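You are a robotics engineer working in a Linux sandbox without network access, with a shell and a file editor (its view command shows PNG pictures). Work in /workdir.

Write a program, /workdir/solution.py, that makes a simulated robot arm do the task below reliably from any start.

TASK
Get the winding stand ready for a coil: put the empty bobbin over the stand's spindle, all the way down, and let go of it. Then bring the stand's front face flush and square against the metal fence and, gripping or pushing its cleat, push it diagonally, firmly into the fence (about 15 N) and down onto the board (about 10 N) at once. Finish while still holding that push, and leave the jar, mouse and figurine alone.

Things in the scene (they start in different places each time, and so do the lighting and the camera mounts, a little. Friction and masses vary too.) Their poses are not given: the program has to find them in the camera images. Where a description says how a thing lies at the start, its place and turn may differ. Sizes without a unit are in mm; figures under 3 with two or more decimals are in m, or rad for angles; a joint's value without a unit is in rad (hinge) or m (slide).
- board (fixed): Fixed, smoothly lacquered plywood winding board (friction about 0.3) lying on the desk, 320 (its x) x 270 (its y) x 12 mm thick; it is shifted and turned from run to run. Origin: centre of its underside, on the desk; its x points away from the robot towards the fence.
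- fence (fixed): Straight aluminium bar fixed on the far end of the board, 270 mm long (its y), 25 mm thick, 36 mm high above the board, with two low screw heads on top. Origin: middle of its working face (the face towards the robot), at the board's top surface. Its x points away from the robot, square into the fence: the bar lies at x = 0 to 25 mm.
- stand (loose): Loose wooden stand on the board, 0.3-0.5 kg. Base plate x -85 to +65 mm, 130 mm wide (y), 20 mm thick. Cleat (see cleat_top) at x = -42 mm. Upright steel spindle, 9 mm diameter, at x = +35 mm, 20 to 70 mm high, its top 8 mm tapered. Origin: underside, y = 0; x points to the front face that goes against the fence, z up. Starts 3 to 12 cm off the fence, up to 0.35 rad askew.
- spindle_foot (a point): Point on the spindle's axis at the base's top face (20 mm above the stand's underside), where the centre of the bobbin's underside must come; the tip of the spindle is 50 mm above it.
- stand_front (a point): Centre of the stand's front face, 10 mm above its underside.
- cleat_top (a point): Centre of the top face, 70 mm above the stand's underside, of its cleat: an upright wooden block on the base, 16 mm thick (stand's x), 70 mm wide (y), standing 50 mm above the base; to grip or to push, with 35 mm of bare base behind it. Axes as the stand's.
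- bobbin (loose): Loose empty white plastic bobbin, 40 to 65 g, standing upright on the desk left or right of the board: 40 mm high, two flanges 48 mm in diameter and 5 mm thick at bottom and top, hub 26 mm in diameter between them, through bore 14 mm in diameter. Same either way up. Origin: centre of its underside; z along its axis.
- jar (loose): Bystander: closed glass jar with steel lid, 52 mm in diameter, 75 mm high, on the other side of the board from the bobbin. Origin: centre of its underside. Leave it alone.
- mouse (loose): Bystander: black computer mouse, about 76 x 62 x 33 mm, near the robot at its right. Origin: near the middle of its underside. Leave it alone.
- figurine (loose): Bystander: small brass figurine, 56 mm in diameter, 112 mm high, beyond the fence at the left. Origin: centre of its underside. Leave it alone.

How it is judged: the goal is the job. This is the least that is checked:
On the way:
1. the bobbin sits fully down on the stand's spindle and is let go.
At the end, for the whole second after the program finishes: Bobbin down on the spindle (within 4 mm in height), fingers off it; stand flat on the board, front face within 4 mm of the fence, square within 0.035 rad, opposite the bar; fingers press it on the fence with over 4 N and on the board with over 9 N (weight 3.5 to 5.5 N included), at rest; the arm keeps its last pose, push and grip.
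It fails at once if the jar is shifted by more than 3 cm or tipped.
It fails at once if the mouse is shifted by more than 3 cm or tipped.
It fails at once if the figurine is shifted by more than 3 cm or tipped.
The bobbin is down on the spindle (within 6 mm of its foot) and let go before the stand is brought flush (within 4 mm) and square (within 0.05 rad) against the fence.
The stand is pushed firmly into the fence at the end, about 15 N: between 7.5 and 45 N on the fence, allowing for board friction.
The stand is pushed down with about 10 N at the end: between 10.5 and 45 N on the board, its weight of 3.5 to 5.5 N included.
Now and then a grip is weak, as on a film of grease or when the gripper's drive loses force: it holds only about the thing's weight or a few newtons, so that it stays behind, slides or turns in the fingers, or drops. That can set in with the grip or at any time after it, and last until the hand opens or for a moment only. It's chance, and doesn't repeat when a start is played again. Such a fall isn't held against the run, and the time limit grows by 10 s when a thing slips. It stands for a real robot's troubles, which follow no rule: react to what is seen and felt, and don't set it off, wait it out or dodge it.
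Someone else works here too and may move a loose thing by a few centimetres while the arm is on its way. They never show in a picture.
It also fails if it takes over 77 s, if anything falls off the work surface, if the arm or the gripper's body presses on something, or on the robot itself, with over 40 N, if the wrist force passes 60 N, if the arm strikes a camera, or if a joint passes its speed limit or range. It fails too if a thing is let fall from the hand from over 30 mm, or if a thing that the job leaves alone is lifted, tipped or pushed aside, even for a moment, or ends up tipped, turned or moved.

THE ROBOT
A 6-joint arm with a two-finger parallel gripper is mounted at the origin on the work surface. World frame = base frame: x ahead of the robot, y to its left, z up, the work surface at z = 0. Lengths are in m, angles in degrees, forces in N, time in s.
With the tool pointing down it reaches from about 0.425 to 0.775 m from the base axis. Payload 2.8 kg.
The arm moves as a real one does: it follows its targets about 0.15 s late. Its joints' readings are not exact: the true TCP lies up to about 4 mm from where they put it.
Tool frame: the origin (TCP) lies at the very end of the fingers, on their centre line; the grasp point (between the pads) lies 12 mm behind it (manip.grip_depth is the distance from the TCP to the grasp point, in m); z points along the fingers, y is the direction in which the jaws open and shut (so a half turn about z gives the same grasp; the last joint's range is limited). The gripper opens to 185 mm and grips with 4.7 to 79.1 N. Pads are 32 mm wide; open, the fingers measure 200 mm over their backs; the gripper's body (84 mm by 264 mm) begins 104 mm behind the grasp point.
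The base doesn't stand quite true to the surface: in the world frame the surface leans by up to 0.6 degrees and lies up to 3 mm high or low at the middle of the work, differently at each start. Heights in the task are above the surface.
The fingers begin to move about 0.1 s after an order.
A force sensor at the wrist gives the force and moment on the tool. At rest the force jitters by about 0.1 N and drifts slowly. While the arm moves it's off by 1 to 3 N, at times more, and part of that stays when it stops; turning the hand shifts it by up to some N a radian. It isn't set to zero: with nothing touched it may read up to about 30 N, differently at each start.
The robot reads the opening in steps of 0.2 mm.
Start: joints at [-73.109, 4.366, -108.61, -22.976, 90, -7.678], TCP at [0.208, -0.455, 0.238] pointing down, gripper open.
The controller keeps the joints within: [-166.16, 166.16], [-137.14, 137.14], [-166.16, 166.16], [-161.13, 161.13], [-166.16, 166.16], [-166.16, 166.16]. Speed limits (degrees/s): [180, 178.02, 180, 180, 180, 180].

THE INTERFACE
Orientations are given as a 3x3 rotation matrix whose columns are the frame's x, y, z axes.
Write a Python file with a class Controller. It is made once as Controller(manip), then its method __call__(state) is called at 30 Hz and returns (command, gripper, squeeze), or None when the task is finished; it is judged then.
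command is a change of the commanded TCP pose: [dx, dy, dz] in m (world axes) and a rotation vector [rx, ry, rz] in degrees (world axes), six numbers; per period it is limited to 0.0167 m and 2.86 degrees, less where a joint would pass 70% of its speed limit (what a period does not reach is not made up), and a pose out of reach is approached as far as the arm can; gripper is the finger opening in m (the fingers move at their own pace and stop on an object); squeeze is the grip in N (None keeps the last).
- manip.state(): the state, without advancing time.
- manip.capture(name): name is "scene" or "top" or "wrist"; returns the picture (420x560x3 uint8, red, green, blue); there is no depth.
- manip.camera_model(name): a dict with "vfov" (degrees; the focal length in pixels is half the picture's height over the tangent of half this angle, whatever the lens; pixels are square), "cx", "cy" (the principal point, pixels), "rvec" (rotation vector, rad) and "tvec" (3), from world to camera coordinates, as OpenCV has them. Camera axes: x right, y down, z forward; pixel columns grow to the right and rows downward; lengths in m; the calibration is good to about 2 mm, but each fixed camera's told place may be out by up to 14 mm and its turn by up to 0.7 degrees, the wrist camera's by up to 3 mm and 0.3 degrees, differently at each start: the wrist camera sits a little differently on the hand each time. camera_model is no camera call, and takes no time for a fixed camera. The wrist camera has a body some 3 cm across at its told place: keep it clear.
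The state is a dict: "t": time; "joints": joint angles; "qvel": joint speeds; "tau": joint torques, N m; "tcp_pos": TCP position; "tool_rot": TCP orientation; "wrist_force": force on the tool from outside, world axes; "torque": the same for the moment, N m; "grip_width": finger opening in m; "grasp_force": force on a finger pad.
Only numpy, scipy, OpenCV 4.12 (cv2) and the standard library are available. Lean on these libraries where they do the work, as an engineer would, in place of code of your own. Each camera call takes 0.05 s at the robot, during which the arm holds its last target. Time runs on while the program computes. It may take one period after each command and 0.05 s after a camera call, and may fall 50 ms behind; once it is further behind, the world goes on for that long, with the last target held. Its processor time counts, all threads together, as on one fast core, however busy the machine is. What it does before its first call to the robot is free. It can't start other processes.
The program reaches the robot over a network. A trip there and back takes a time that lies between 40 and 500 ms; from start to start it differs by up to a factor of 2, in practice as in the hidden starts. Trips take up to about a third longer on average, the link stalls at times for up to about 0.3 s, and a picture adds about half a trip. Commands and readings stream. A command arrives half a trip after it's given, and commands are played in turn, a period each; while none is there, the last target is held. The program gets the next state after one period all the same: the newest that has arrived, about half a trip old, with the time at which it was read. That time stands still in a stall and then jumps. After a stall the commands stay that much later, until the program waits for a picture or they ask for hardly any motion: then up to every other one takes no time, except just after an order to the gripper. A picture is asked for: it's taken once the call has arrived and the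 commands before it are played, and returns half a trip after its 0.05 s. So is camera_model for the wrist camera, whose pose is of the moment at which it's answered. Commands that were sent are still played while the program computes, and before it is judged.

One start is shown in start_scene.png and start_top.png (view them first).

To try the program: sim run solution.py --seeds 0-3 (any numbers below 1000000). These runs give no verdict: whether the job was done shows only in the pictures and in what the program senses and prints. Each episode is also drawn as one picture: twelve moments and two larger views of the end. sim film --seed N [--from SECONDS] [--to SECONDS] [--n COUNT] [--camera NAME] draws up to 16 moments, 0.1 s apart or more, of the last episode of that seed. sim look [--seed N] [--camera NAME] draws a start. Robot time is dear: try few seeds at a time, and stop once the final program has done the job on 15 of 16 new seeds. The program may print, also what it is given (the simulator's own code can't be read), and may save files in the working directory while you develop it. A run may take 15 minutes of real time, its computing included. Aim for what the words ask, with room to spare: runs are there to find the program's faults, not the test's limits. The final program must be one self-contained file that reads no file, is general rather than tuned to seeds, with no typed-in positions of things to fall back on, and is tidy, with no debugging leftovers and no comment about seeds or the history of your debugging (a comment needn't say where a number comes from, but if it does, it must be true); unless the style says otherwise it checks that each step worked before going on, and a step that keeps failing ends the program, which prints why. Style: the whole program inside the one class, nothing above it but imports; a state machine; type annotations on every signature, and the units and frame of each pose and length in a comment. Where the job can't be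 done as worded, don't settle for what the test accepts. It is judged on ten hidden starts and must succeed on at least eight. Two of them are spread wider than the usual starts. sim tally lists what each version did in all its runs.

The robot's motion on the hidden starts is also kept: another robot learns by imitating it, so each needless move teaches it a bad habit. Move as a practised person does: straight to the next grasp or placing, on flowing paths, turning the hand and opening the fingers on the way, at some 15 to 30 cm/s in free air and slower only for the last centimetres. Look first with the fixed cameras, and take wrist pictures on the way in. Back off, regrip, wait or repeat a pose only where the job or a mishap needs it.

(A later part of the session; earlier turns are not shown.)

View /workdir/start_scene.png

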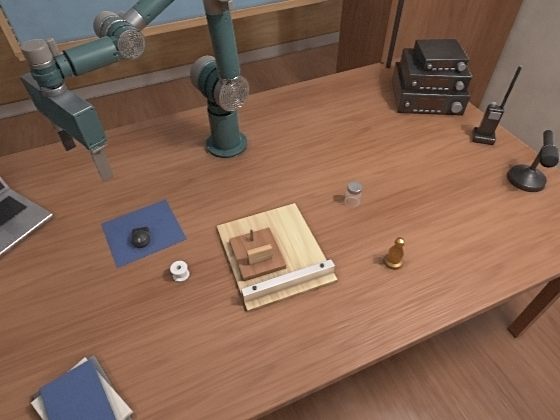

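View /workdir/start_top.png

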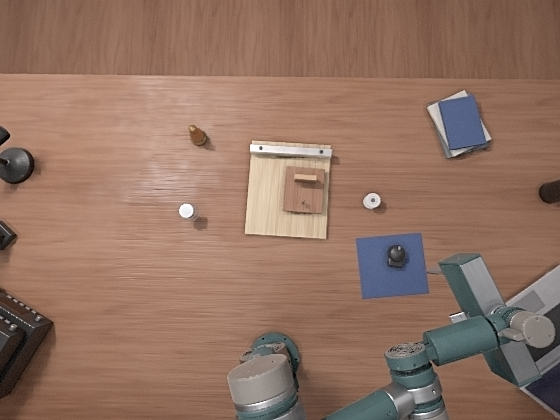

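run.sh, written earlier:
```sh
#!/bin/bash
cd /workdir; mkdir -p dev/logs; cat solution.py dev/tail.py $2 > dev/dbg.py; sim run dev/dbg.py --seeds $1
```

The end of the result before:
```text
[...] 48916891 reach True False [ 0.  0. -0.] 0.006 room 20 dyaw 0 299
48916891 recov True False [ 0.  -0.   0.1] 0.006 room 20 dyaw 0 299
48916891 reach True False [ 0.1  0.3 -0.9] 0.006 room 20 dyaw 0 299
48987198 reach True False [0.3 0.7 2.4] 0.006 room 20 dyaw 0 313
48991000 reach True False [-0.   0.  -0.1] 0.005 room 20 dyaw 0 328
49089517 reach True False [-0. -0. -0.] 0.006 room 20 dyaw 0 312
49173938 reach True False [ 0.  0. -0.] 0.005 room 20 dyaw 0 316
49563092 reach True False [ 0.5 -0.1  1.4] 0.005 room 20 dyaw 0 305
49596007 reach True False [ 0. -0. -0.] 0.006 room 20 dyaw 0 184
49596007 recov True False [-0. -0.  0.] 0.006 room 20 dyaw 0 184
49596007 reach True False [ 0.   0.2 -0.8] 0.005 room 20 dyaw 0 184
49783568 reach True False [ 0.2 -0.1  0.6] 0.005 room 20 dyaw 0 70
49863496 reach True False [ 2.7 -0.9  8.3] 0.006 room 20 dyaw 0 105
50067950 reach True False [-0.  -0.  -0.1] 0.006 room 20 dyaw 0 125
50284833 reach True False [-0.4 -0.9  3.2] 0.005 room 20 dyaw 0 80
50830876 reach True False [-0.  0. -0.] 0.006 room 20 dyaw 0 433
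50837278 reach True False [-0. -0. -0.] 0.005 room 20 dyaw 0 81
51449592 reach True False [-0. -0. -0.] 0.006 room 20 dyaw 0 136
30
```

```bash
cd /workdir; PYTHONPATH=dev python3 - <<'E'
from ed import *
rep("        for place in places[np.argsort(np.linalg.norm(places - near, axis=1))][:4]:","        for place in [*places[np.argsort(np.linalg.norm(places - near, axis=1))][:4], near]:")
save()
E
cat > dev/inj_a.py <<'E'

_B2 = Controller
class Controller(_B2):
    def carry_bobbin(s):
        if s.tries['carry_bobbin']==1:
            b=np.arctan2(s.home[1],s.home[0]); side=np.sign(s.home[1]-s.fence[1,3]); s.squeeze=30
            p=s.spot(); g=np.r_[p[:2],s.floor_under(p)+.036,b-side*1.3,-1.05,0]
            yield from s.fly(g,.15); yield from s.pause(.4); yield from s.grip(.076,20); yield from s.pause(.6)
            yield from s.fly(np.r_[p[:2],.13,g[3],0,0],.13)
            return 'recover_bobbin'
        return (yield from super().carry_bobbin())
    def spot(s): return s.home+[.02,-.04*np.sign(s.home[1]),0]
E
cat > dev/inj_d.py <<'E'

_B2 = Controller
class Controller(_B2):
    def grasp_bobbin(s):
        if s.tries['grasp_bobbin']==1: s.stand=s.stand@s.frame([.025,.025,0],.25)
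        return (yield from super().grasp_bobbin())
    def thread_bobbin(s):
        if s.tries['thread_bobbin']==1: s.held[0,3]+=.011
        return (yield from super().thread_bobbin())
    def step(s,h):
        if s.cur=='turn_stand' and s.tries['turn_stand']==1:
            s.k=getattr(s,'k',0)+1
            if s.k>20: s.opening=.024
        if s.cur=='press_stand' and s.tries['press_stand']==1: s.opening=.021
        return super().step(h)
E
dev/run.sh 12 dev/inj_a.py; dev/run.sh 19 dev/inj_a.py; dev/run.sh 5 dev/inj_d.py; python3 dev/show.py 49089517 50830876 >/dev/null
```

View /workdir/z.png

```text
seed 12: ran (52.51 s, 0.31 s of it while the program computed)
  peaks (forces smoothed over 0.04 s; joint_speed as a share of its limit): {'wrist_N': 21.55, 'joint_speed': 0.44}
  printed:
    key 49089517
    44.1 s: the push did not settle
    hold fwd 18.8..19.2 down 14.7..15.0 gap -0.6 skew 0.29
    survey@0.0 reach_bobbin@0.3 grasp_bobbin@2.7 carry_bobbin@3.9 recover_bobbin@8.5 reach_bobbin@9.0 grasp_bobbin@10.0 right_bobbin@11.2 recover_bobbin@14.6 reach_bobbin@16.5 grasp_bobbin@18.2 carry_bobbin@19.4 thread_bobbin@22.4 reach_cleat@24.8 grasp_cleat@26.0 turn_stand@27.2 line_up_stand@28.9 dock_stand@29.3 press_stand@32.1 regrip_cleat@44.1 grasp_cleat@44.6 turn_stand@45.2 line_up_stand@45.6 dock_stand@45.9 press_stand@48.2
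seed 12 drawn, picture: /workdir/pics/film_77_12.png
1 run
seed 19: ran (35.89 s, 0.38 s of it while the program computed)
  peaks (forces smoothed over 0.04 s; joint_speed as a share of its limit): {'wrist_N': 20.04, 'joint_speed': 0.44}
  printed:
    key 50830876
    hold fwd 15.8..16.1 down 16.9..17.2 gap -1.2 skew 0.09
    survey@0.0 reach_bobbin@0.3 grasp_bobbin@4.3 carry_bobbin@5.6 recover_bobbin@10.1 reach_bobbin@10.7 grasp_bobbin@11.7 right_bobbin@12.9 recover_bobbin@16.3 reach_bobbin@18.3 grasp_bobbin@19.7 carry_bobbin@20.9 thread_bobbin@23.3 reach_cleat@25.8 grasp_cleat@27.1 turn_stand@28.3 line_up_stand@29.5 dock_stand@29.9 press_stand@32.5
seed 19 drawn, picture: /workdir/pics/film_78_19.png
1 run
seed 5: ran (32.11 s, 0.17 s of it while the program computed)
  peaks (forces smoothed over 0.04 s; joint_speed as a share of its limit): {'wrist_N': 20.43, 'joint_speed': 0.44}
  printed:
    key 48248987
    8.0 s: the bobbin caught on the spindle
    14.5 s: the stand snagged or came loose while turning
    23.2 s: the fingers slid on the cleat
    hold fwd 15.5..15.7 down 17.0..17.3 gap -3.0 skew 0.20
    survey@0.0 reach_bobbin@0.3 grasp_bobbin@3.2 carry_bobbin@4.5 thread_bobbin@6.7 carry_bobbin@8.1 thread_bobbin@9.2 reach_cleat@10.9 grasp_cleat@12.1 turn_stand@13.3 regrip_cleat@14.6 grasp_cleat@15.1 turn_stand@16.1 line_up_stand@17.9 dock_stand@18.3 press_stand@23.0 regrip_cleat@23.2 grasp_cleat@23.7 turn_stand@24.4 line_up_stand@24.7 dock_stand@25.1 press_stand@28.6
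seed 5 drawn, picture: /workdir/pics/film_79_5.png
1 run
```

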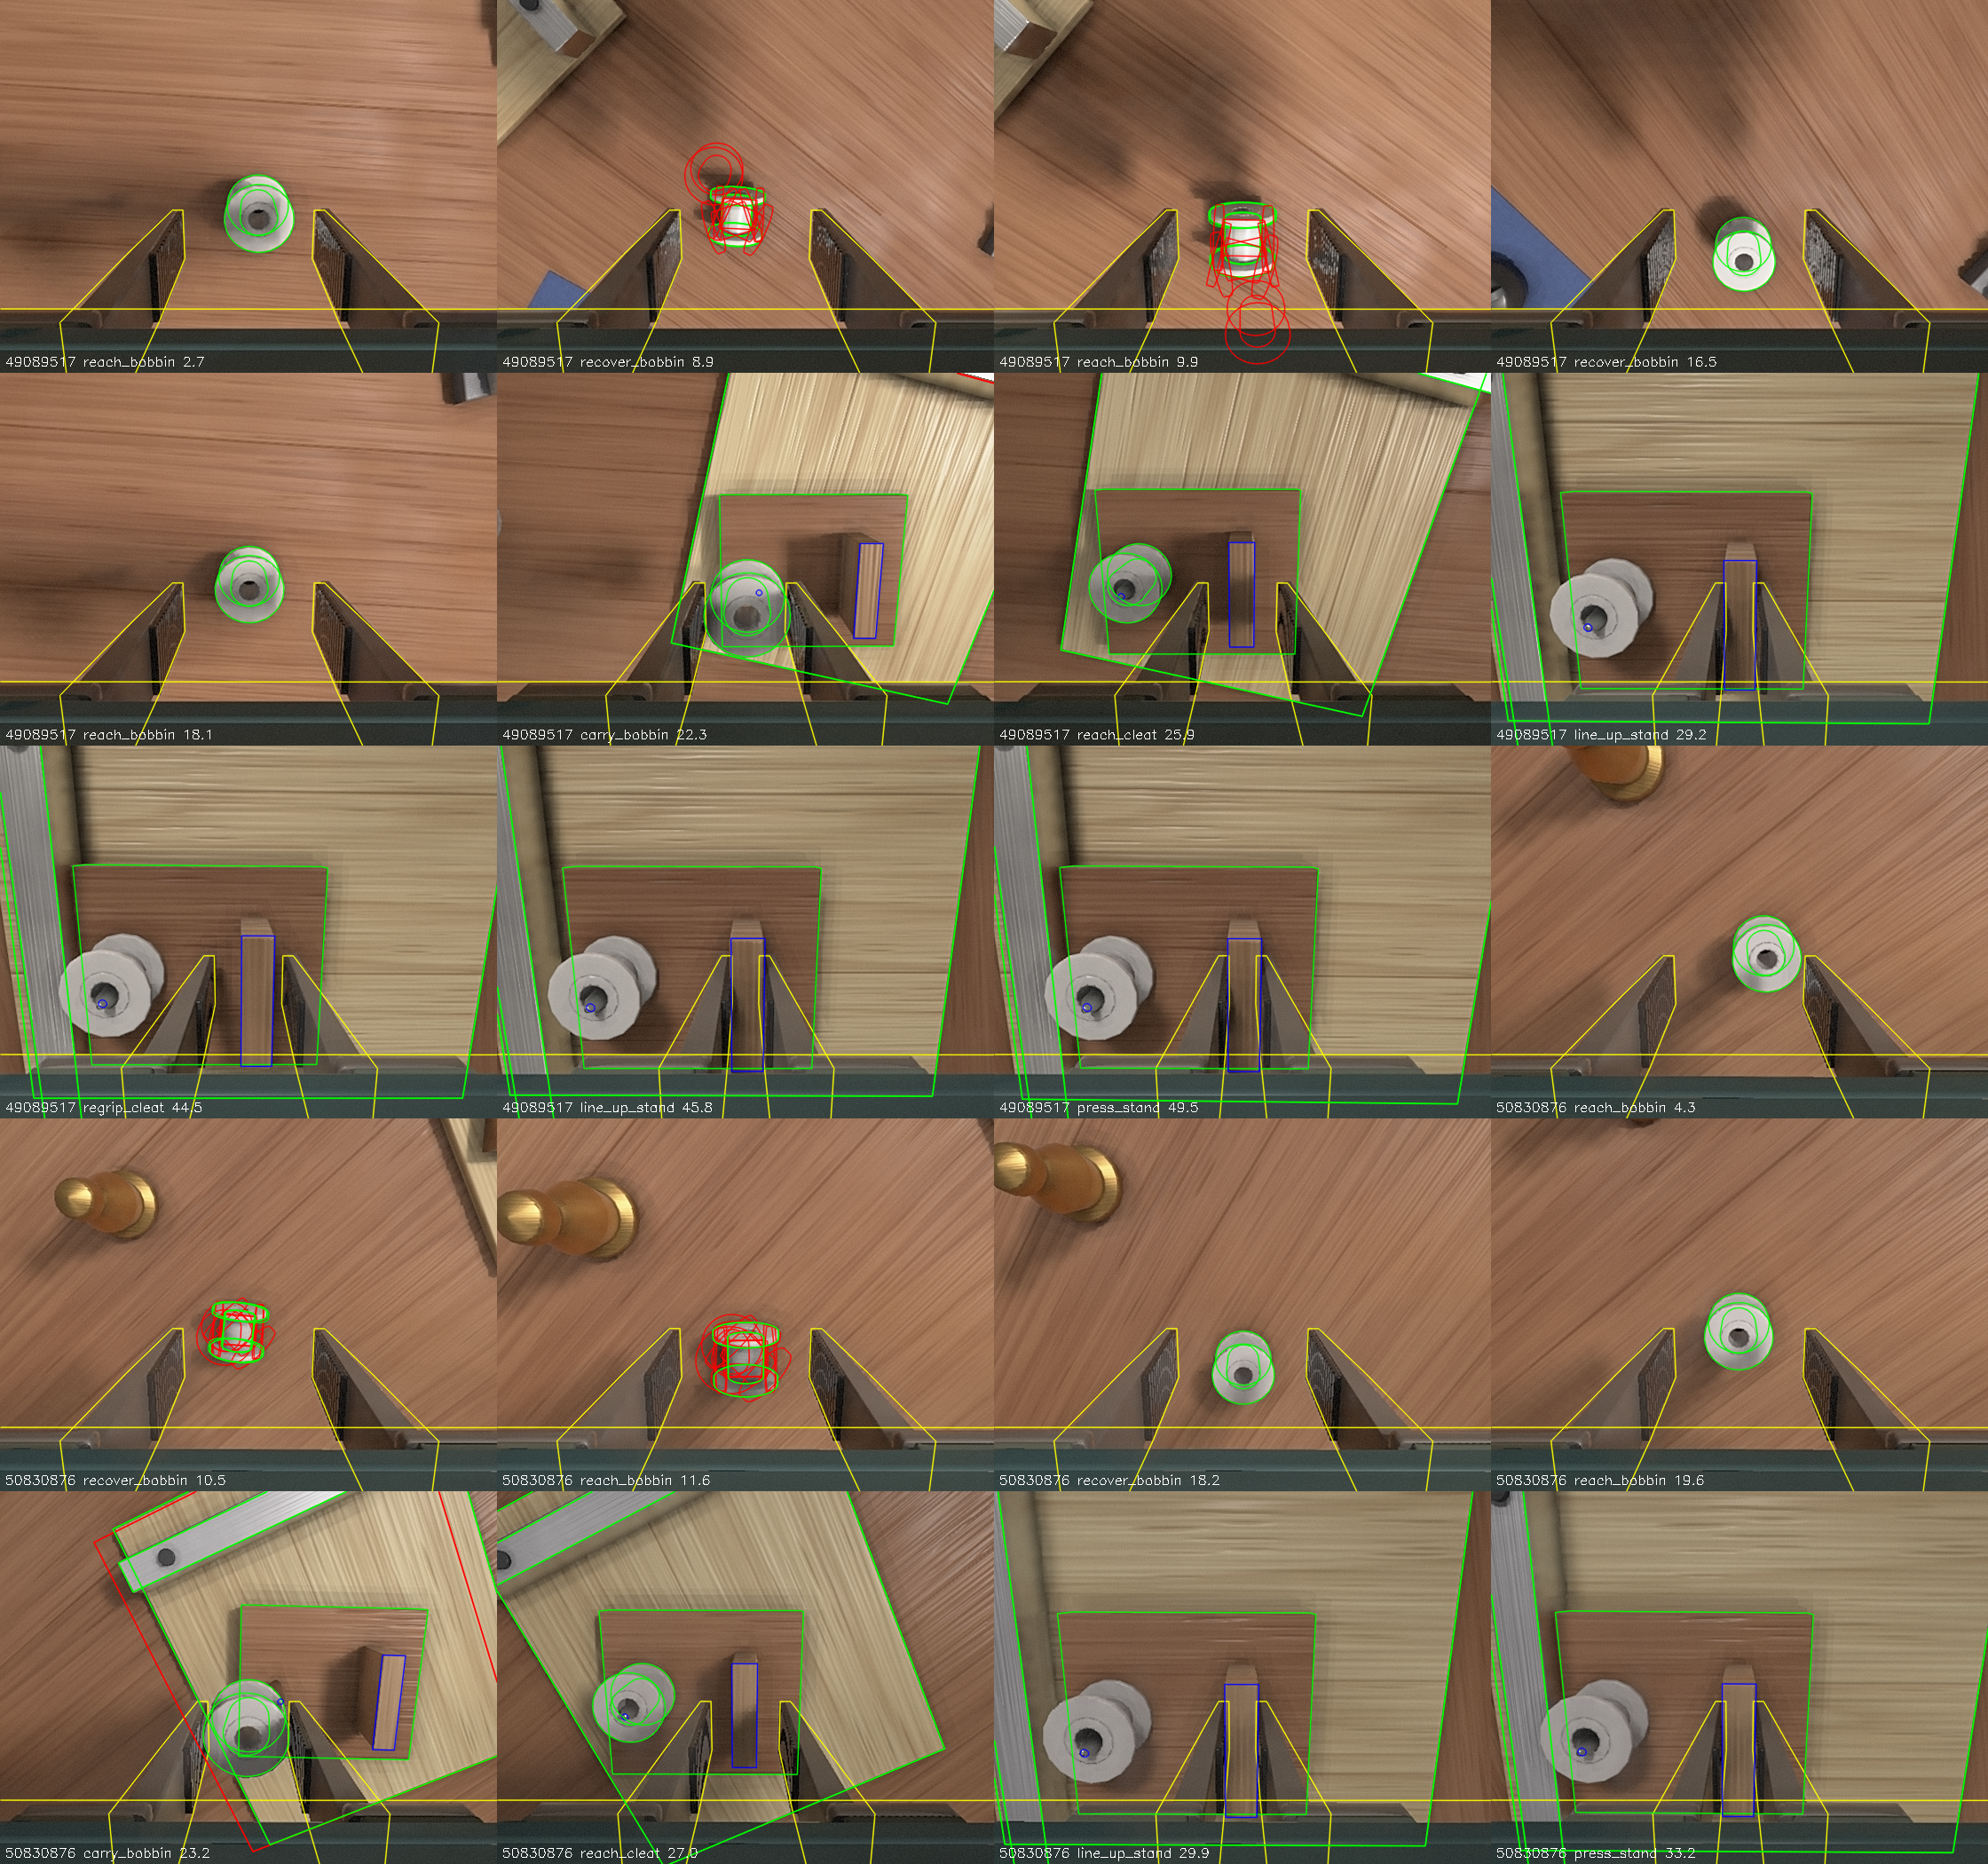

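```bash
cd /workdir && cat -n solution.py | sed -n 1,450p
```

```bash
cd /workdir && cat -n solution.py | sed -n 451,900p
```

```bash
cd /workdir && python3 dev/press.py 49089517; python3 dev/trace.py 49089517 31 45 6; cat dev/run.sh dev/tail.py
```

```text
     1	import itertools
     2	from collections import Counter
     3	from typing import Any, Callable, Generator, NamedTuple, Optional, Sequence
     4	
     5	import cv2
     6	import numpy as np
     7	from scipy.interpolate import BSpline
     8	from scipy.ndimage import gaussian_filter1d, maximum_filter1d
     9	from scipy.optimize import least_squares
    10	from scipy.spatial.transform import Rotation
    11	
    12	
    13	class Controller:
    14	    """Puts the bobbin on the spindle, then turns the stand by its cleat and presses it into the fence.
    15	
    16	    A state machine: each state is a generator that yields one command per period and returns the
    17	    name of the next state. Lengths are in m, angles in rad, forces in N, times in s. A thing's pose
    18	    is a 4x4 matrix from its own frame (as in the task) to the world frame. A hand pose is the vector
    19	    [x, y, z, yaw, pitch, roll] of the TCP in the world frame; with all angles zero the fingers point
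    20	    down and the wrist camera is on the +x side.
    21	    """
    22	
    23	    Command = tuple[np.ndarray, float, float]   # pose change, opening, squeeze
    24	    State = Generator[Command, None, str]
    25	    Motion = Generator[Command, None, bool]
    26	
    27	    class View(NamedTuple):
    28	        """One picture, as colour features, and its camera."""
    29	        matrix: np.ndarray   # 3x4 projection from the world frame (m) to pixels
    30	        pale: np.ndarray     # high on the plywood and the cleat, low on the desk and the stand's base
    31	        grey: np.ndarray     # high on top of the fence, whatever the light
    32	        white: np.ndarray    # high on the bobbin
    33	        clutter: np.ndarray  # 1 on brass and on black things
    34	        hidden: np.ndarray   # 1 where the robot's own hand is in the picture
    35	
    36	    PERIOD = 1 / 30          # s
    37	    TRAVEL = 0.28            # m/s, in free air
    38	    ACCELERATION = 0.7       # m/s^2
    39	    TURN_RATE = 1.35         # rad/s
    40	    MAX_TRIES = 6            # entries into any one state
    41	    FIXED = 1e-5             # m or rad: spread of a coordinate that a fit must not change
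    42	
    43	    SPINDLE_FOOT = (0.035, 0.0, 0.020)   # m, stand frame
    44	    CLEAT_GRIP = (-0.042, 0.0, 0.032)    # m, stand frame: TCP while holding the cleat
    45	    BASE_CENTRE = (-0.010, 0.0, 0.0)     # m, stand frame
    46	    RIM = 0.0235                         # m, radius of a flange's white area in the pictures
    47	    BOBBIN_GRIP = 0.020                  # m, TCP above the bobbin's underside while holding it
    48	    BOBBIN_OPENING = 0.076               # m
    49	    BOBBIN_SQUEEZE = 14.0                # N
    50	    CLEAT_OPENING = 0.040                # m
    51	    FENCE_PUSH = 16.5                    # N, along the fence's x; the board's friction takes a little
    52	    DOWN_PUSH = 10.0                     # N
    53	    STAND_WEIGHT = 4.5                   # N, with the bobbin
    54	    ELBOW_MOVE = (1.0, -0.5, 0.0)        # ahead (m), down (m), lean (rad): the TCP's move when the elbow opens
    55	    SHOULDER_MOVE = (-0.5, 1.0, 2.3)     # the same when the shoulder lowers the whole arm
    56	
    57	    def __init__(self, manip: Any) -> None:
    58	        self.manip = manip
    59	        # Convex parts as corner points: m, each in its own thing's frame.
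    60	        self.base = self.box((-0.085, 0.065), (-0.065, 0.065), (0.0, 0.020))
    61	        self.cleat = self.box((-0.050, -0.034), (-0.035, 0.035), (0.020, 0.070))
    62	        self.bar = self.box((0.0, 0.025), (-0.135, 0.135), (0.0, 0.036))
    63	        self.bar_top = self.box((0.001, 0.0235), (-0.135, 0.135), (0.036,))   # its grey area in the pictures
    64	        self.plywood = self.box((-0.160, 0.160), (-0.135, 0.135), (-0.012, 0.0))
    65	        self.spool = [self.cylinder(self.RIM, 0.0, 0.005), self.cylinder(0.013, 0.005, 0.035),
    66	                      self.cylinder(self.RIM, 0.035, 0.040)]
    67	        self.board = self.plywood                      # m, fence frame once surveyed
    68	        self.fence = self.stand = self.bobbin = np.eye(4)   # world poses, once seen
    69	        self.doubtful = False                          # whether the bobbin may have shifted in the fingers
    70	        self.home = np.zeros(3)                        # m, world: where the bobbin first stood
    71	        self.bystanders = np.zeros((0, 3))             # m, world: points on things to keep clear of
    72	        self.fence_seen = False                        # by the wrist camera, which places it far better
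    73	        self.lookout = 0.0                             # m, added height for a look that has failed
    74	        self.grip_height = 0.0                         # m, world z of the TCP when it took the cleat
    75	        self.held = np.eye(4)                          # pose of the thing in the fingers, tool frame
    76	        self.mount = np.eye(4)                         # wrist camera's pose in the tool frame
    77	        self.lens: dict = {}                           # wrist camera's model
    78	        self.hand = np.zeros(6)                        # commanded hand pose
    79	        self.speed = 0.0                               # m/s along the current path
    80	        self.opening, self.squeeze = 0.0, 20.0         # m, N: commanded
    81	        self.zero = np.zeros(3)                        # N, world: force reading with nothing touched
    82	        self.now: dict = {}                            # latest robot state
    83	        self.stale = 0                                 # periods since a new state last came
    84	        self.tries: Counter = Counter()
    85	        self.trouble = ""                              # what last went wrong
    86	        self.machine = self.run()
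    87	
    88	    def __call__(self, state: dict) -> Optional[Command]:
    89	        self.stale = self.stale + 1 if state["t"] == self.now.get("t") else 0
    90	        self.now = state
    91	        return next(self.machine, None)
    92	
    93	    # ------------------------------------------------------------------ states
    94	
    95	    def run(self) -> Generator[Command, None, None]:
    96	        """Step through the states until the job is done or one of them keeps failing."""
    97	        states = {state.__name__: state for state in (
    98	            self.survey, self.reach_bobbin, self.grasp_bobbin, self.carry_bobbin, self.thread_bobbin,
    99	            self.reach_cleat, self.grasp_cleat, self.turn_stand, self.line_up_stand, self.dock_stand,
   100	            self.press_stand, self.recover_bobbin, self.right_bobbin, self.regrip_cleat)}
   101	        name = "survey"
   102	        while name != "done":
   103	            self.tries[name] += 1
   104	            if self.tries[name] > self.MAX_TRIES:
   105	                print(f"Giving up at {name} after {self.MAX_TRIES} tries: {self.trouble}")
   106	                return
   107	            name = yield from states[name]()
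   108	
   109	    def mishap(self, what: str, next_state: str) -> str:
   110	        """Report a step that did not work and name the state that deals with it."""
   111	        self.trouble = what
   112	        print(f"{self.now['t']:.1f} s: {what}")
   113	        return next_state
   114	
   115	    def survey(self) -> State:
   116	        """Find fence, stand and bobbin with the overhead camera."""
   117	        self.lens = self.manip.camera_model("wrist")
   118	        view = self.top_view()
   119	        self.mount = np.linalg.inv(self.tool()) @ self.camera_pose(self.lens)
   120	        self.hand = np.r_[self.now["tcp_pos"], self.heading(self.tool()), 0, 0]
   121	        self.opening = self.now["grip_width"]
   122	        yield self.step(self.hand)
   123	        if not self.find_fence(view):
   124	            return self.mishap("the board and its fence are not to be seen", "survey")
   125	        if not self.find_stand(view):
   126	            return self.mishap("the stand is not to be seen", "survey")
   127	        bobbin = self.find_upright(view, self.fence @ self.frame([-0.12, 0, -0.012]), (0.35, 0.65))
   128	        if bobbin is None:
   129	            return self.mishap("the bobbin is not to be seen", "survey")
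   130	        self.bobbin, self.home = bobbin, bobbin[:3, 3]
   131	        self.find_bystanders(view)
   132	        return "reach_bobbin"
   133	
   134	    def reach_bobbin(self) -> State:
   135	        """Bring the open hand in over the bobbin and take a closer look at it."""
   136	        self.opening = self.BOBBIN_OPENING
   137	        grasp, _ = self.bobbin_grasp()
   138	        hover = self.raised(grasp, 0.055)
   139	        yield from self.fly(hover, max(0.14, hover[2] + 0.02))
   140	        view = yield from self.wrist_view()
   141	        if not self.track_bobbin(view, self.bobbin[:3, 3], 0.09):
   142	            return self.mishap("the bobbin is not where it was", "recover_bobbin")
   143	        return "grasp_bobbin"
   144	
   145	    def grasp_bobbin(self) -> State:
   146	        """Take the bobbin by one flange: the top one if it is standing."""
   147	        grasp, room = self.bobbin_grasp()
   148	        if room < 0.002:
   149	            return self.mishap("there is no room for the fingers beside the bobbin", "recover_bobbin")
   150	        if not (yield from self.descend(grasp, 0.026)):
   151	            return self.mishap("a finger met something on the way to the bobbin", "recover_bobbin")
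   152	        yield from self.grip(0.0, self.BOBBIN_SQUEEZE)
   153	        if self.bobbin_lost():
   154	            return self.mishap("the fingers missed the bobbin", "recover_bobbin")
   155	        if self.bobbin_lying():
   156	            return "right_bobbin"
   157	        self.held = np.linalg.inv(self.tool()) @ self.frame(self.bobbin[:3, 3], self.hand[3])
   158	        self.held[1, 3], self.doubtful = 0.0, False
   159	        return "carry_bobbin"
   160	
   161	    def carry_bobbin(self) -> State:
   162	        """Carry the bobbin to just above the spindle and see both in one picture."""
   163	        def dropped() -> bool:
   164	            self.doubtful = self.doubtful or self.now["grasp_force"] < self.BOBBIN_SQUEEZE / 2
   165	            return self.bobbin_lost()
   166	
   167	        self.squeeze = self.BOBBIN_SQUEEZE
   168	        foot = np.r_[self.apply(self.stand, self.SPINDLE_FOOT), self.cleat_yaws()[0], 0, 0]
   169	        hover = self.raised(foot, 0.072 + self.held[2, 3] + self.lookout)
   170	        if not (yield from self.fly(hover, hover[2] + 0.012, dropped)):
   171	            return self.mishap("the bobbin slipped from the fingers", "recover_bobbin")
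   172	        view = yield from self.wrist_view()
   173	        if dropped():
   174	            return self.mishap("the bobbin slipped from the fingers", "recover_bobbin")
   175	        slack = 5 if self.doubtful else 1
   176	        bobbin, share = self.fit(view, self.tool() @ self.held, self.bobbin_model(view),
   177	                                 (0.005, 0.005, 0.001 * slack, 0.03, 0.01 * slack, self.FIXED), (14, 5, 2, 2))
   178	        if share < 0.4:
   179	            self.doubtful = True
   180	            return self.mishap("the bobbin is not to be made out in the fingers", "carry_bobbin")
   181	        self.held = np.linalg.inv(self.tool()) @ bobbin
   182	        if not self.track_stand(view, [self.apply(bobbin, part) for part in self.spool], 0.002, 0.07):
   183	            return self.mishap("the stand is not to be seen under the bobbin", "carry_bobbin")
   184	        return "thread_bobbin"
   185	
   186	    def thread_bobbin(self) -> State:
   187	        """Lower the bobbin over the spindle until it meets the base, and let go."""
   188	        def blocked() -> bool:
   189	            return self.bobbin_lost() or self.force()[2] > 3.0 + 20 * self.speed
   190	
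   191	        underside = self.hand_rotation(self.hand).apply(self.held[:3, 3])   # m, world, from the TCP
   192	        seated = np.r_[self.apply(self.stand, self.SPINDLE_FOOT) - underside, self.hand[3:]]
   193	        self.zero, self.squeeze = self.now["wrist_force"], 9.0   # a light hold lets the bobbin give way
   194	        heights = [0.066, 0.058, 0.040]
   195	        entered = yield from self.follow(self.curve([self.hand] + [self.raised(seated, h) for h in heights]),
   196	                                         0.05, 0.05, blocked)
   197	        if entered and (yield from self.follow([self.hand, self.raised(seated, 0.004)], 0.10, 0.012, blocked)):
   198	            yield from self.follow([self.hand, self.raised(seated, -0.008)], 0.012, 0.0, blocked)
   199	        yield self.ease_off()
   200	        if self.bobbin_lost():
   201	            return self.mishap("the bobbin slipped from the fingers at the spindle", "recover_bobbin")
   202	        if self.now["tcp_pos"][2] > seated[2] + 0.015:
   203	            self.doubtful = True
   204	            return self.mishap("the bobbin caught on the spindle", "carry_bobbin")
   205	        yield from self.grip(0.064, 20.0)
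   206	        return "reach_cleat"
   207	
   208	    def recover_bobbin(self) -> State:
   209	        """Open the hand and find out where the bobbin has come to rest, from higher up each time it is not seen."""
   210	        self.opening = self.BOBBIN_OPENING
   211	        yield from self.pause(0.3)
   212	        height = max(self.floor_under(self.hand[:3]) + 0.095 + self.lookout, self.hand[2])
   213	        yield from self.fly(np.r_[self.hand[:2], height, self.hand[3], 0, 0], height)
   214	        yield from self.grip(self.BOBBIN_OPENING, self.squeeze)
   215	        view = yield from self.wrist_view()
   216	        if not self.track_bobbin(view, self.hand[:3], 0.4):
   217	            self.lookout = min(self.lookout + 0.1, 0.2)
   218	            return self.mishap("the bobbin is not to be seen", "recover_bobbin")
   219	        self.lookout = 0.0
   220	        off_spindle = np.linalg.norm(self.apply(self.stand, self.SPINDLE_FOOT)[:2] - self.bobbin[:2, 3])
   221	        if off_spindle < 0.012 and not self.bobbin_lying():
   222	            return "reach_cleat"
   223	        below = np.all(np.abs(self.hand[:3] - self.bobbin[:3, 3]) < [0.02, 0.02, 0.12])
   224	        return "grasp_bobbin" if below and not self.bobbin_lying() else "reach_bobbin"
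   225	
   226	    def right_bobbin(self) -> State:
   227	        """Take a fallen bobbin back to where it stood, and tilt it until it rocks onto its free flange."""
   228	        def landed() -> bool:
   229	            return self.bobbin_lost() or self.force()[2] > 3.0
   230	
   231	        bearing = np.arctan2(self.home[1], self.home[0])
   232	        side = np.sign(self.apply(np.linalg.inv(self.fence), self.home)[1])   # the hand leans away from the board
   233	        release = np.r_[self.home[:2], self.floor_under(self.home) + 0.041, bearing - side * np.pi / 2, -0.92, 0]
   234	        self.squeeze = 30.0
   235	        if not (yield from self.fly(self.raised(release, 0.012), 0.15, self.bobbin_lost)):
   236	            return self.mishap("the bobbin slipped from the fingers", "recover_bobbin")
   237	        yield from self.settle()
   238	        self.zero = self.now["wrist_force"]
   239	        yield from self.follow([self.hand, self.raised(release, -0.008)], 0.012, 0.0, landed)
   240	        yield self.ease_off()
   241	        return "recover_bobbin"
   242	
   243	    def reach_cleat(self) -> State:
   244	        """Move over the cleat; check on the way in that the bobbin is down on the spindle."""
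   245	        def narrow() -> bool:
   246	            if self.now["tcp_pos"][2] > self.stand[2, 3] + 0.068:
   247	                self.opening = self.CLEAT_OPENING
   248	            return False
   249	
   250	        hover = self.raised(self.cleat_grasp(), 0.056 + self.lookout)
   251	        yield from self.fly(hover, hover[2] + 0.008, narrow)
   252	        view = yield from self.wrist_view()
   253	        if not self.track_stand(view, self.seated_spool(), 0.0005, 0.07):
   254	            return self.mishap("the stand is not to be seen under the hand", "reach_cleat")
   255	        if not self.bobbin_seated(view):
   256	            return self.mishap("the bobbin is not down on the spindle", "recover_bobbin")
   257	        return "grasp_cleat"
   258	
   259	    def grasp_cleat(self) -> State:
   260	        """Take the cleat across its thickness."""
   261	        if not (yield from self.descend(self.cleat_grasp(), 0.044)):
   262	            return self.mishap("a finger met something on the way to the cleat", "reach_cleat")
   263	        yield from self.grip(0.0, 50.0)
   264	        if self.cleat_lost():
   265	            yield from self.grip(self.CLEAT_OPENING, 20.0)
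   266	            return self.mishap("the fingers missed the cleat", "reach_cleat")
   267	        return "turn_stand"
   268	
   269	    def turn_stand(self) -> State:
   270	        """Lift the stand just clear of the board and swing it round to face the fence."""
   271	        def snagged() -> bool:
   272	            self.zero = self.zero + 0.08 * self.force()   # the reading drifts as the hand turns
   273	            return self.cleat_lost() or np.linalg.norm(self.force()) > 14.0
   274	
   275	        self.zero, self.grip_height = self.now["wrist_force"], self.now["tcp_pos"][2]
   276	        self.held = np.linalg.inv(self.tool()) @ self.stand
   277	        if not (yield from self.follow(self.stand_path(), 0.15, 0.0, snagged)):
   278	            yield from self.settle()
   279	            self.stand = self.held_stand()
   280	            return self.mishap("the stand snagged or came loose while turning", "regrip_cleat")
   281	        return "line_up_stand"
   282	
   283	    def line_up_stand(self) -> State:
   284	        """Check how the stand hangs in the fingers and how it lies to the fence."""
   285	        view = yield from self.wrist_view()
   286	        self.stand = self.held_stand()
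   287	        if not self.track_stand(view, self.seated_spool(), 0.001, 0.03, resting=False):
   288	            return self.mishap("the stand is not to be seen in the hand", "regrip_cleat")
   289	        slid = self.apply(np.linalg.inv(self.stand), self.now["tcp_pos"])[1]
   290	        if abs(slid) > 0.015 or abs(self.gap_and_skew()[1]) > 0.06:
   291	            return self.mishap("the stand has shifted in the fingers", "regrip_cleat")
   292	        if not self.fence_seen and self.gap_and_skew()[0] > 0.015:
   293	            yield from self.follow([self.hand, self.hand + np.r_[0.012 * self.fence[:3, 0], 0, 0, 0]], 0.04)
   294	            return self.mishap("the fence is not yet in the wrist camera's sight", "line_up_stand")
   295	        return "dock_stand"
   296	
   297	    def dock_stand(self) -> State:
   298	        """Set the stand down lightly and slide it forward until it is felt to meet the fence."""
   299	        gap, skew = self.gap_and_skew()
   300	        start, yaw = self.now["tcp_pos"], self.hand[3] - skew
   301	        drop = min(self.stand[2, 3] - self.fence[2, 3], start[2] - self.grip_height)
   302	        self.zero, landed = self.now["wrist_force"], False   # with the stand hanging: push() is what it passes on
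   303	        while self.push()[0] < min(2.0 + 0.4 * abs(self.push()[1]), 5.0):   # more than sliding takes
   304	            moved = self.hand[:3] - start
   305	            left = np.array([gap - moved @ self.fence[:3, 0], drop + moved[2]])   # m, to the fence and the board
   306	            if self.cleat_slid():
   307	                return self.mishap("the fingers slid on the cleat", "regrip_cleat")
   308	            if left[0] < -0.02:
   309	                return self.mishap("the stand did not meet the fence", "regrip_cleat")
   310	            landed = landed or self.push()[1] > 2.0
   311	            rate = np.clip(3.0 * (left - [0.003, 0.0015]), [0.0022 * landed, 0.003], 0.025)
   312	            if landed:
   313	                rate[1] = np.clip((3.0 - self.push()[1]) * 0.00015, -0.002, 0.001)
   314	            yield self.creep(*rate, turn=np.clip((yaw - self.hand[3]) / self.PERIOD, -0.06, 0.06))
   315	        self.stand[:2, 3] += self.now["tcp_pos"][:2] - start[:2]
   316	        self.stand[2, 3] = self.fence[2, 3]
   317	        return "press_stand"
   318	
   319	    def press_stand(self) -> State:
   320	        """Build up the diagonal push, see that the stand is flush and square, and hold."""
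   321	        wanted = np.array([self.FENCE_PUSH, self.DOWN_PUSH + self.STAND_WEIGHT + 0.5])
   322	        start = steady_since = self.now["t"]
   323	        steady_push, checked = np.zeros(2), False
   324	        while not (checked and self.now["t"] > steady_since + 0.5):
   325	            if self.cleat_slid():
   326	                return self.mishap("the fingers slid on the cleat", "regrip_cleat")
   327	            if self.now["t"] > start + 12.0:
   328	                return self.mishap("the push did not settle", "regrip_cleat")
   329	            error = wanted - self.push()
   330	            excess = 3.5 if self.now["t"] < start + 6.0 else 8.0
   331	            settled = np.all((-excess < error) & (error < 2.0))
   332	            if not settled or np.abs(self.push() - steady_push).max() > 2.0:
   333	                steady_since, steady_push = self.now["t"], self.push()
   334	            elif not checked:
   335	                checked = self.track_stand((yield from self.wrist_view()), self.seated_spool(), self.FIXED, 0.015)
   336	                if not checked or np.any(np.abs(self.gap_and_skew()) > [0.007, 0.024]):
   337	                    return self.mishap("the stand is not flush and square against the fence", "regrip_cleat")
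   338	            yield self.step(self.hand) if settled else self.load(error)
   339	        return "done"
   340	
   341	    def regrip_cleat(self) -> State:
   342	        """Ease off, let go of the cleat and see where the stand has settled."""
   343	        self.opening = self.CLEAT_OPENING
   344	        yield from self.follow([self.hand, np.r_[self.now["tcp_pos"], self.hand[3:]]], 0.02)
   345	        yield from self.grip(self.CLEAT_OPENING, 20.0)
   346	        view = yield from self.wrist_view()
   347	        self.stand = self.frame([*self.stand[:2, 3], self.fence[2, 3]], self.heading(self.stand))
   348	        if self.track_stand(view, self.seated_spool(), self.FIXED, 0.03):
   349	            offset = self.apply(np.linalg.inv(self.stand), self.now["tcp_pos"]) - self.CLEAT_GRIP
   350	            if abs(offset[0]) < 0.01:
   351	                return "grasp_cleat"
   352	        return "reach_cleat"
   353	
   354	    # ------------------------------------------------------------------ planning
   355	
   356	    def cleat_yaws(self) -> tuple[float, float]:
   357	        """Hand yaws (world) for taking the cleat and for facing the fence: the least turning joint 6 allows."""
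   358	        bearing = np.arctan2(self.stand[1, 3], self.stand[0, 3])
   359	        askew = self.heading(np.linalg.inv(self.fence) @ self.stand)
   360	        options = []
   361	        for side, laps in itertools.product((-1, 1), (-1, 0, 1)):
   362	            last = self.heading(self.fence) + side * np.pi / 2
   363	            first = last + askew + 2 * np.pi * laps
   364	            if max(abs(first - bearing), abs(last - bearing)) < 2.6:
   365	                options.append((abs(first - self.hand[3]) + 3 * abs(first - last), first, last))
   366	        return min(options)[1:]
   367	
   368	    def cleat_grasp(self) -> np.ndarray:
   369	        """Hand pose (world) for taking the cleat."""
   370	        return np.r_[self.apply(self.stand, self.CLEAT_GRIP), self.cleat_yaws()[0], 0, 0]
   371	
   372	    def held_stand(self) -> np.ndarray:
   373	        """World pose of the stand if it has stayed put in the fingers."""
   374	        stand = self.tool() @ self.held
   375	        return self.frame(stand[:3, 3], self.heading(stand))
   376	
   377	    def gap_and_skew(self) -> tuple[float, float]:
   378	        """Distance (m) from the middle of the stand's front face to the fence, and its turn from square (rad)."""
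   379	        stand = np.linalg.inv(self.fence) @ self.stand
   380	        return -self.apply(stand, [0.065, 0, 0.010])[0], self.heading(stand)
   381	
   382	    def bobbin_lying(self) -> bool:
   383	        """Whether the bobbin was last seen on its side."""
   384	        return self.bobbin[2, 2] < 0.5
   385	
   386	    def floor_under(self, point: np.ndarray) -> float:
   387	        """Height (m, world) of what is under a world point: the stand's base, the board or the desk."""
   388	        for pose, box in ((self.stand, self.base), (self.fence, self.board)):
   389	            local = self.apply(np.linalg.inv(pose), point)
   390	            if np.all((box[0] < local)[:2] & (local < box[-1])[:2]):
   391	                return pose[2, 3] + box[-1, 2]
   392	        return self.fence[2, 3] + self.board[0, 2]
   393	
   394	    def bobbin_grasp(self) -> tuple[np.ndarray, float]:
   395	        """Hand pose (world) for taking the bobbin, and the room (m) it leaves the fingers.
   396	
   397	        Room comes first; then the least turning, now and on the way to the spindle.
   398	        """
   399	        wanted, bearing = self.cleat_yaws()[0], np.arctan2(self.bobbin[1, 3], self.bobbin[0, 3])
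   400	        if self.bobbin_lying():   # either flange, with the other one away from the camera
   401	            centre, axis = self.apply(self.bobbin, [0, 0, 0.020]), self.bobbin[:3, 2]
   402	            grasps = [np.r_[centre + 0.0175 * end - [0, 0, 0.009], np.arctan2(end[1], end[0]) + 2 * np.pi * laps, 0, 0]
   403	                      for end in (axis, -axis) for laps in (-1, 0, 1)]
   404	        else:
   405	            grasps = [np.r_[self.bobbin[:3, 3] + [0, 0, self.BOBBIN_GRIP], wanted + turn, 0, 0]
   406	                      for turn in np.radians(np.arange(-120, 121, 10))]
   407	        grasps = [grasp for grasp in grasps if abs(grasp[3] - bearing) < 2.5]
   408	        spindle = self.box((0.031, 0.039), (-0.004, 0.004), (0.020, 0.070))
   409	        points = np.vstack([self.bystanders, self.apply(self.fence, self.top_points(self.bar)),
   410	                            *(self.apply(self.stand, self.top_points(p)) for p in (self.base, self.cleat, spindle))])
   411	        points = points[points[:, 2] > grasps[0][2] - 0.006]
   412	        rooms = []
   413	        for grasp in grasps:
   414	            local = np.abs(self.apply(np.linalg.inv(self.frame(grasp[:3], grasp[3])), points)[:, :2])
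   415	            beyond = np.abs(local - [0, self.BOBBIN_OPENING / 2 + 0.006]) - [0.016, 0.006]
   416	            rooms.append(np.linalg.norm(np.maximum(beyond, 0), axis=1).min(initial=0.02))
   417	        yaws = np.array(grasps)[:, 3]
   418	        best = np.argmin(1.2 * np.abs(yaws - wanted) + np.abs(yaws - self.hand[3]) - 250 * np.array(rooms))
   419	        return grasps[best], rooms[best]
   420	
   421	    def stand_path(self) -> np.ndarray:
   422	        """Hand poses that turn the held stand about its centre, clear of the fence, and end just short of it."""
   423	        last = self.cleat_yaws()[1]
   424	        askew = self.hand[3] - last
   425	        # The stand's centre is planned in the fence frame: [x, y, lift, turn].
   426	        offset = np.subtract(self.CLEAT_GRIP, self.BASE_CENTRE)[0]
   427	        grip = self.apply(np.linalg.inv(self.fence), self.hand[:3])
   428	        x, y = grip[:2] - offset * np.array([np.cos(askew), np.sin(askew)])
   429	        widest = min(abs(askew), np.arctan2(0.065, 0.075))
   430	        margin = 0.016 if self.fence_seen else 0.032
   431	        clear = -(0.075 * np.cos(widest) + 0.065 * np.sin(widest) + margin)
   432	        lane, lift = np.clip(y, -0.03, 0.03), 0.009
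   433	        knots = [[x, y, 0, askew], [x, y, lift, askew], [min(x, clear), lane, lift, 0.85 * askew],
   434	                 [clear, lane, lift, np.sign(askew) * min(0.3, 0.3 * abs(askew))], [-0.075 - margin, lane, lift, 0]]
   435	        x, y, z, turn = self.curve(knots).T
   436	        tcp = self.apply(self.fence, np.c_[x + offset * np.cos(turn), y + offset * np.sin(turn), grip[2] + z])
   437	        return np.c_[tcp, last + turn, np.tile(self.hand[4:], (len(turn), 1))]
   438	
   439	    # ------------------------------------------------------------------ motion and touch
   440	
   441	    def step(self, hand: np.ndarray) -> Command:
   442	        """The command that takes the hand to this pose in one period."""
   443	        turn = (self.hand_rotation(hand) * self.hand_rotation(self.hand).inv()).as_rotvec(degrees=True)
   444	        change, self.hand = np.r_[hand[:3] - self.hand[:3], turn], hand
   445	        return change, self.opening, self.squeeze
   446	
   447	    def pause(self, seconds: float) -> Generator[Command, None, None]:
   448	        """Hold the commanded pose."""
   449	        self.speed = 0.0
   450	        for _ in range(round(seconds / self.PERIOD)):
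```

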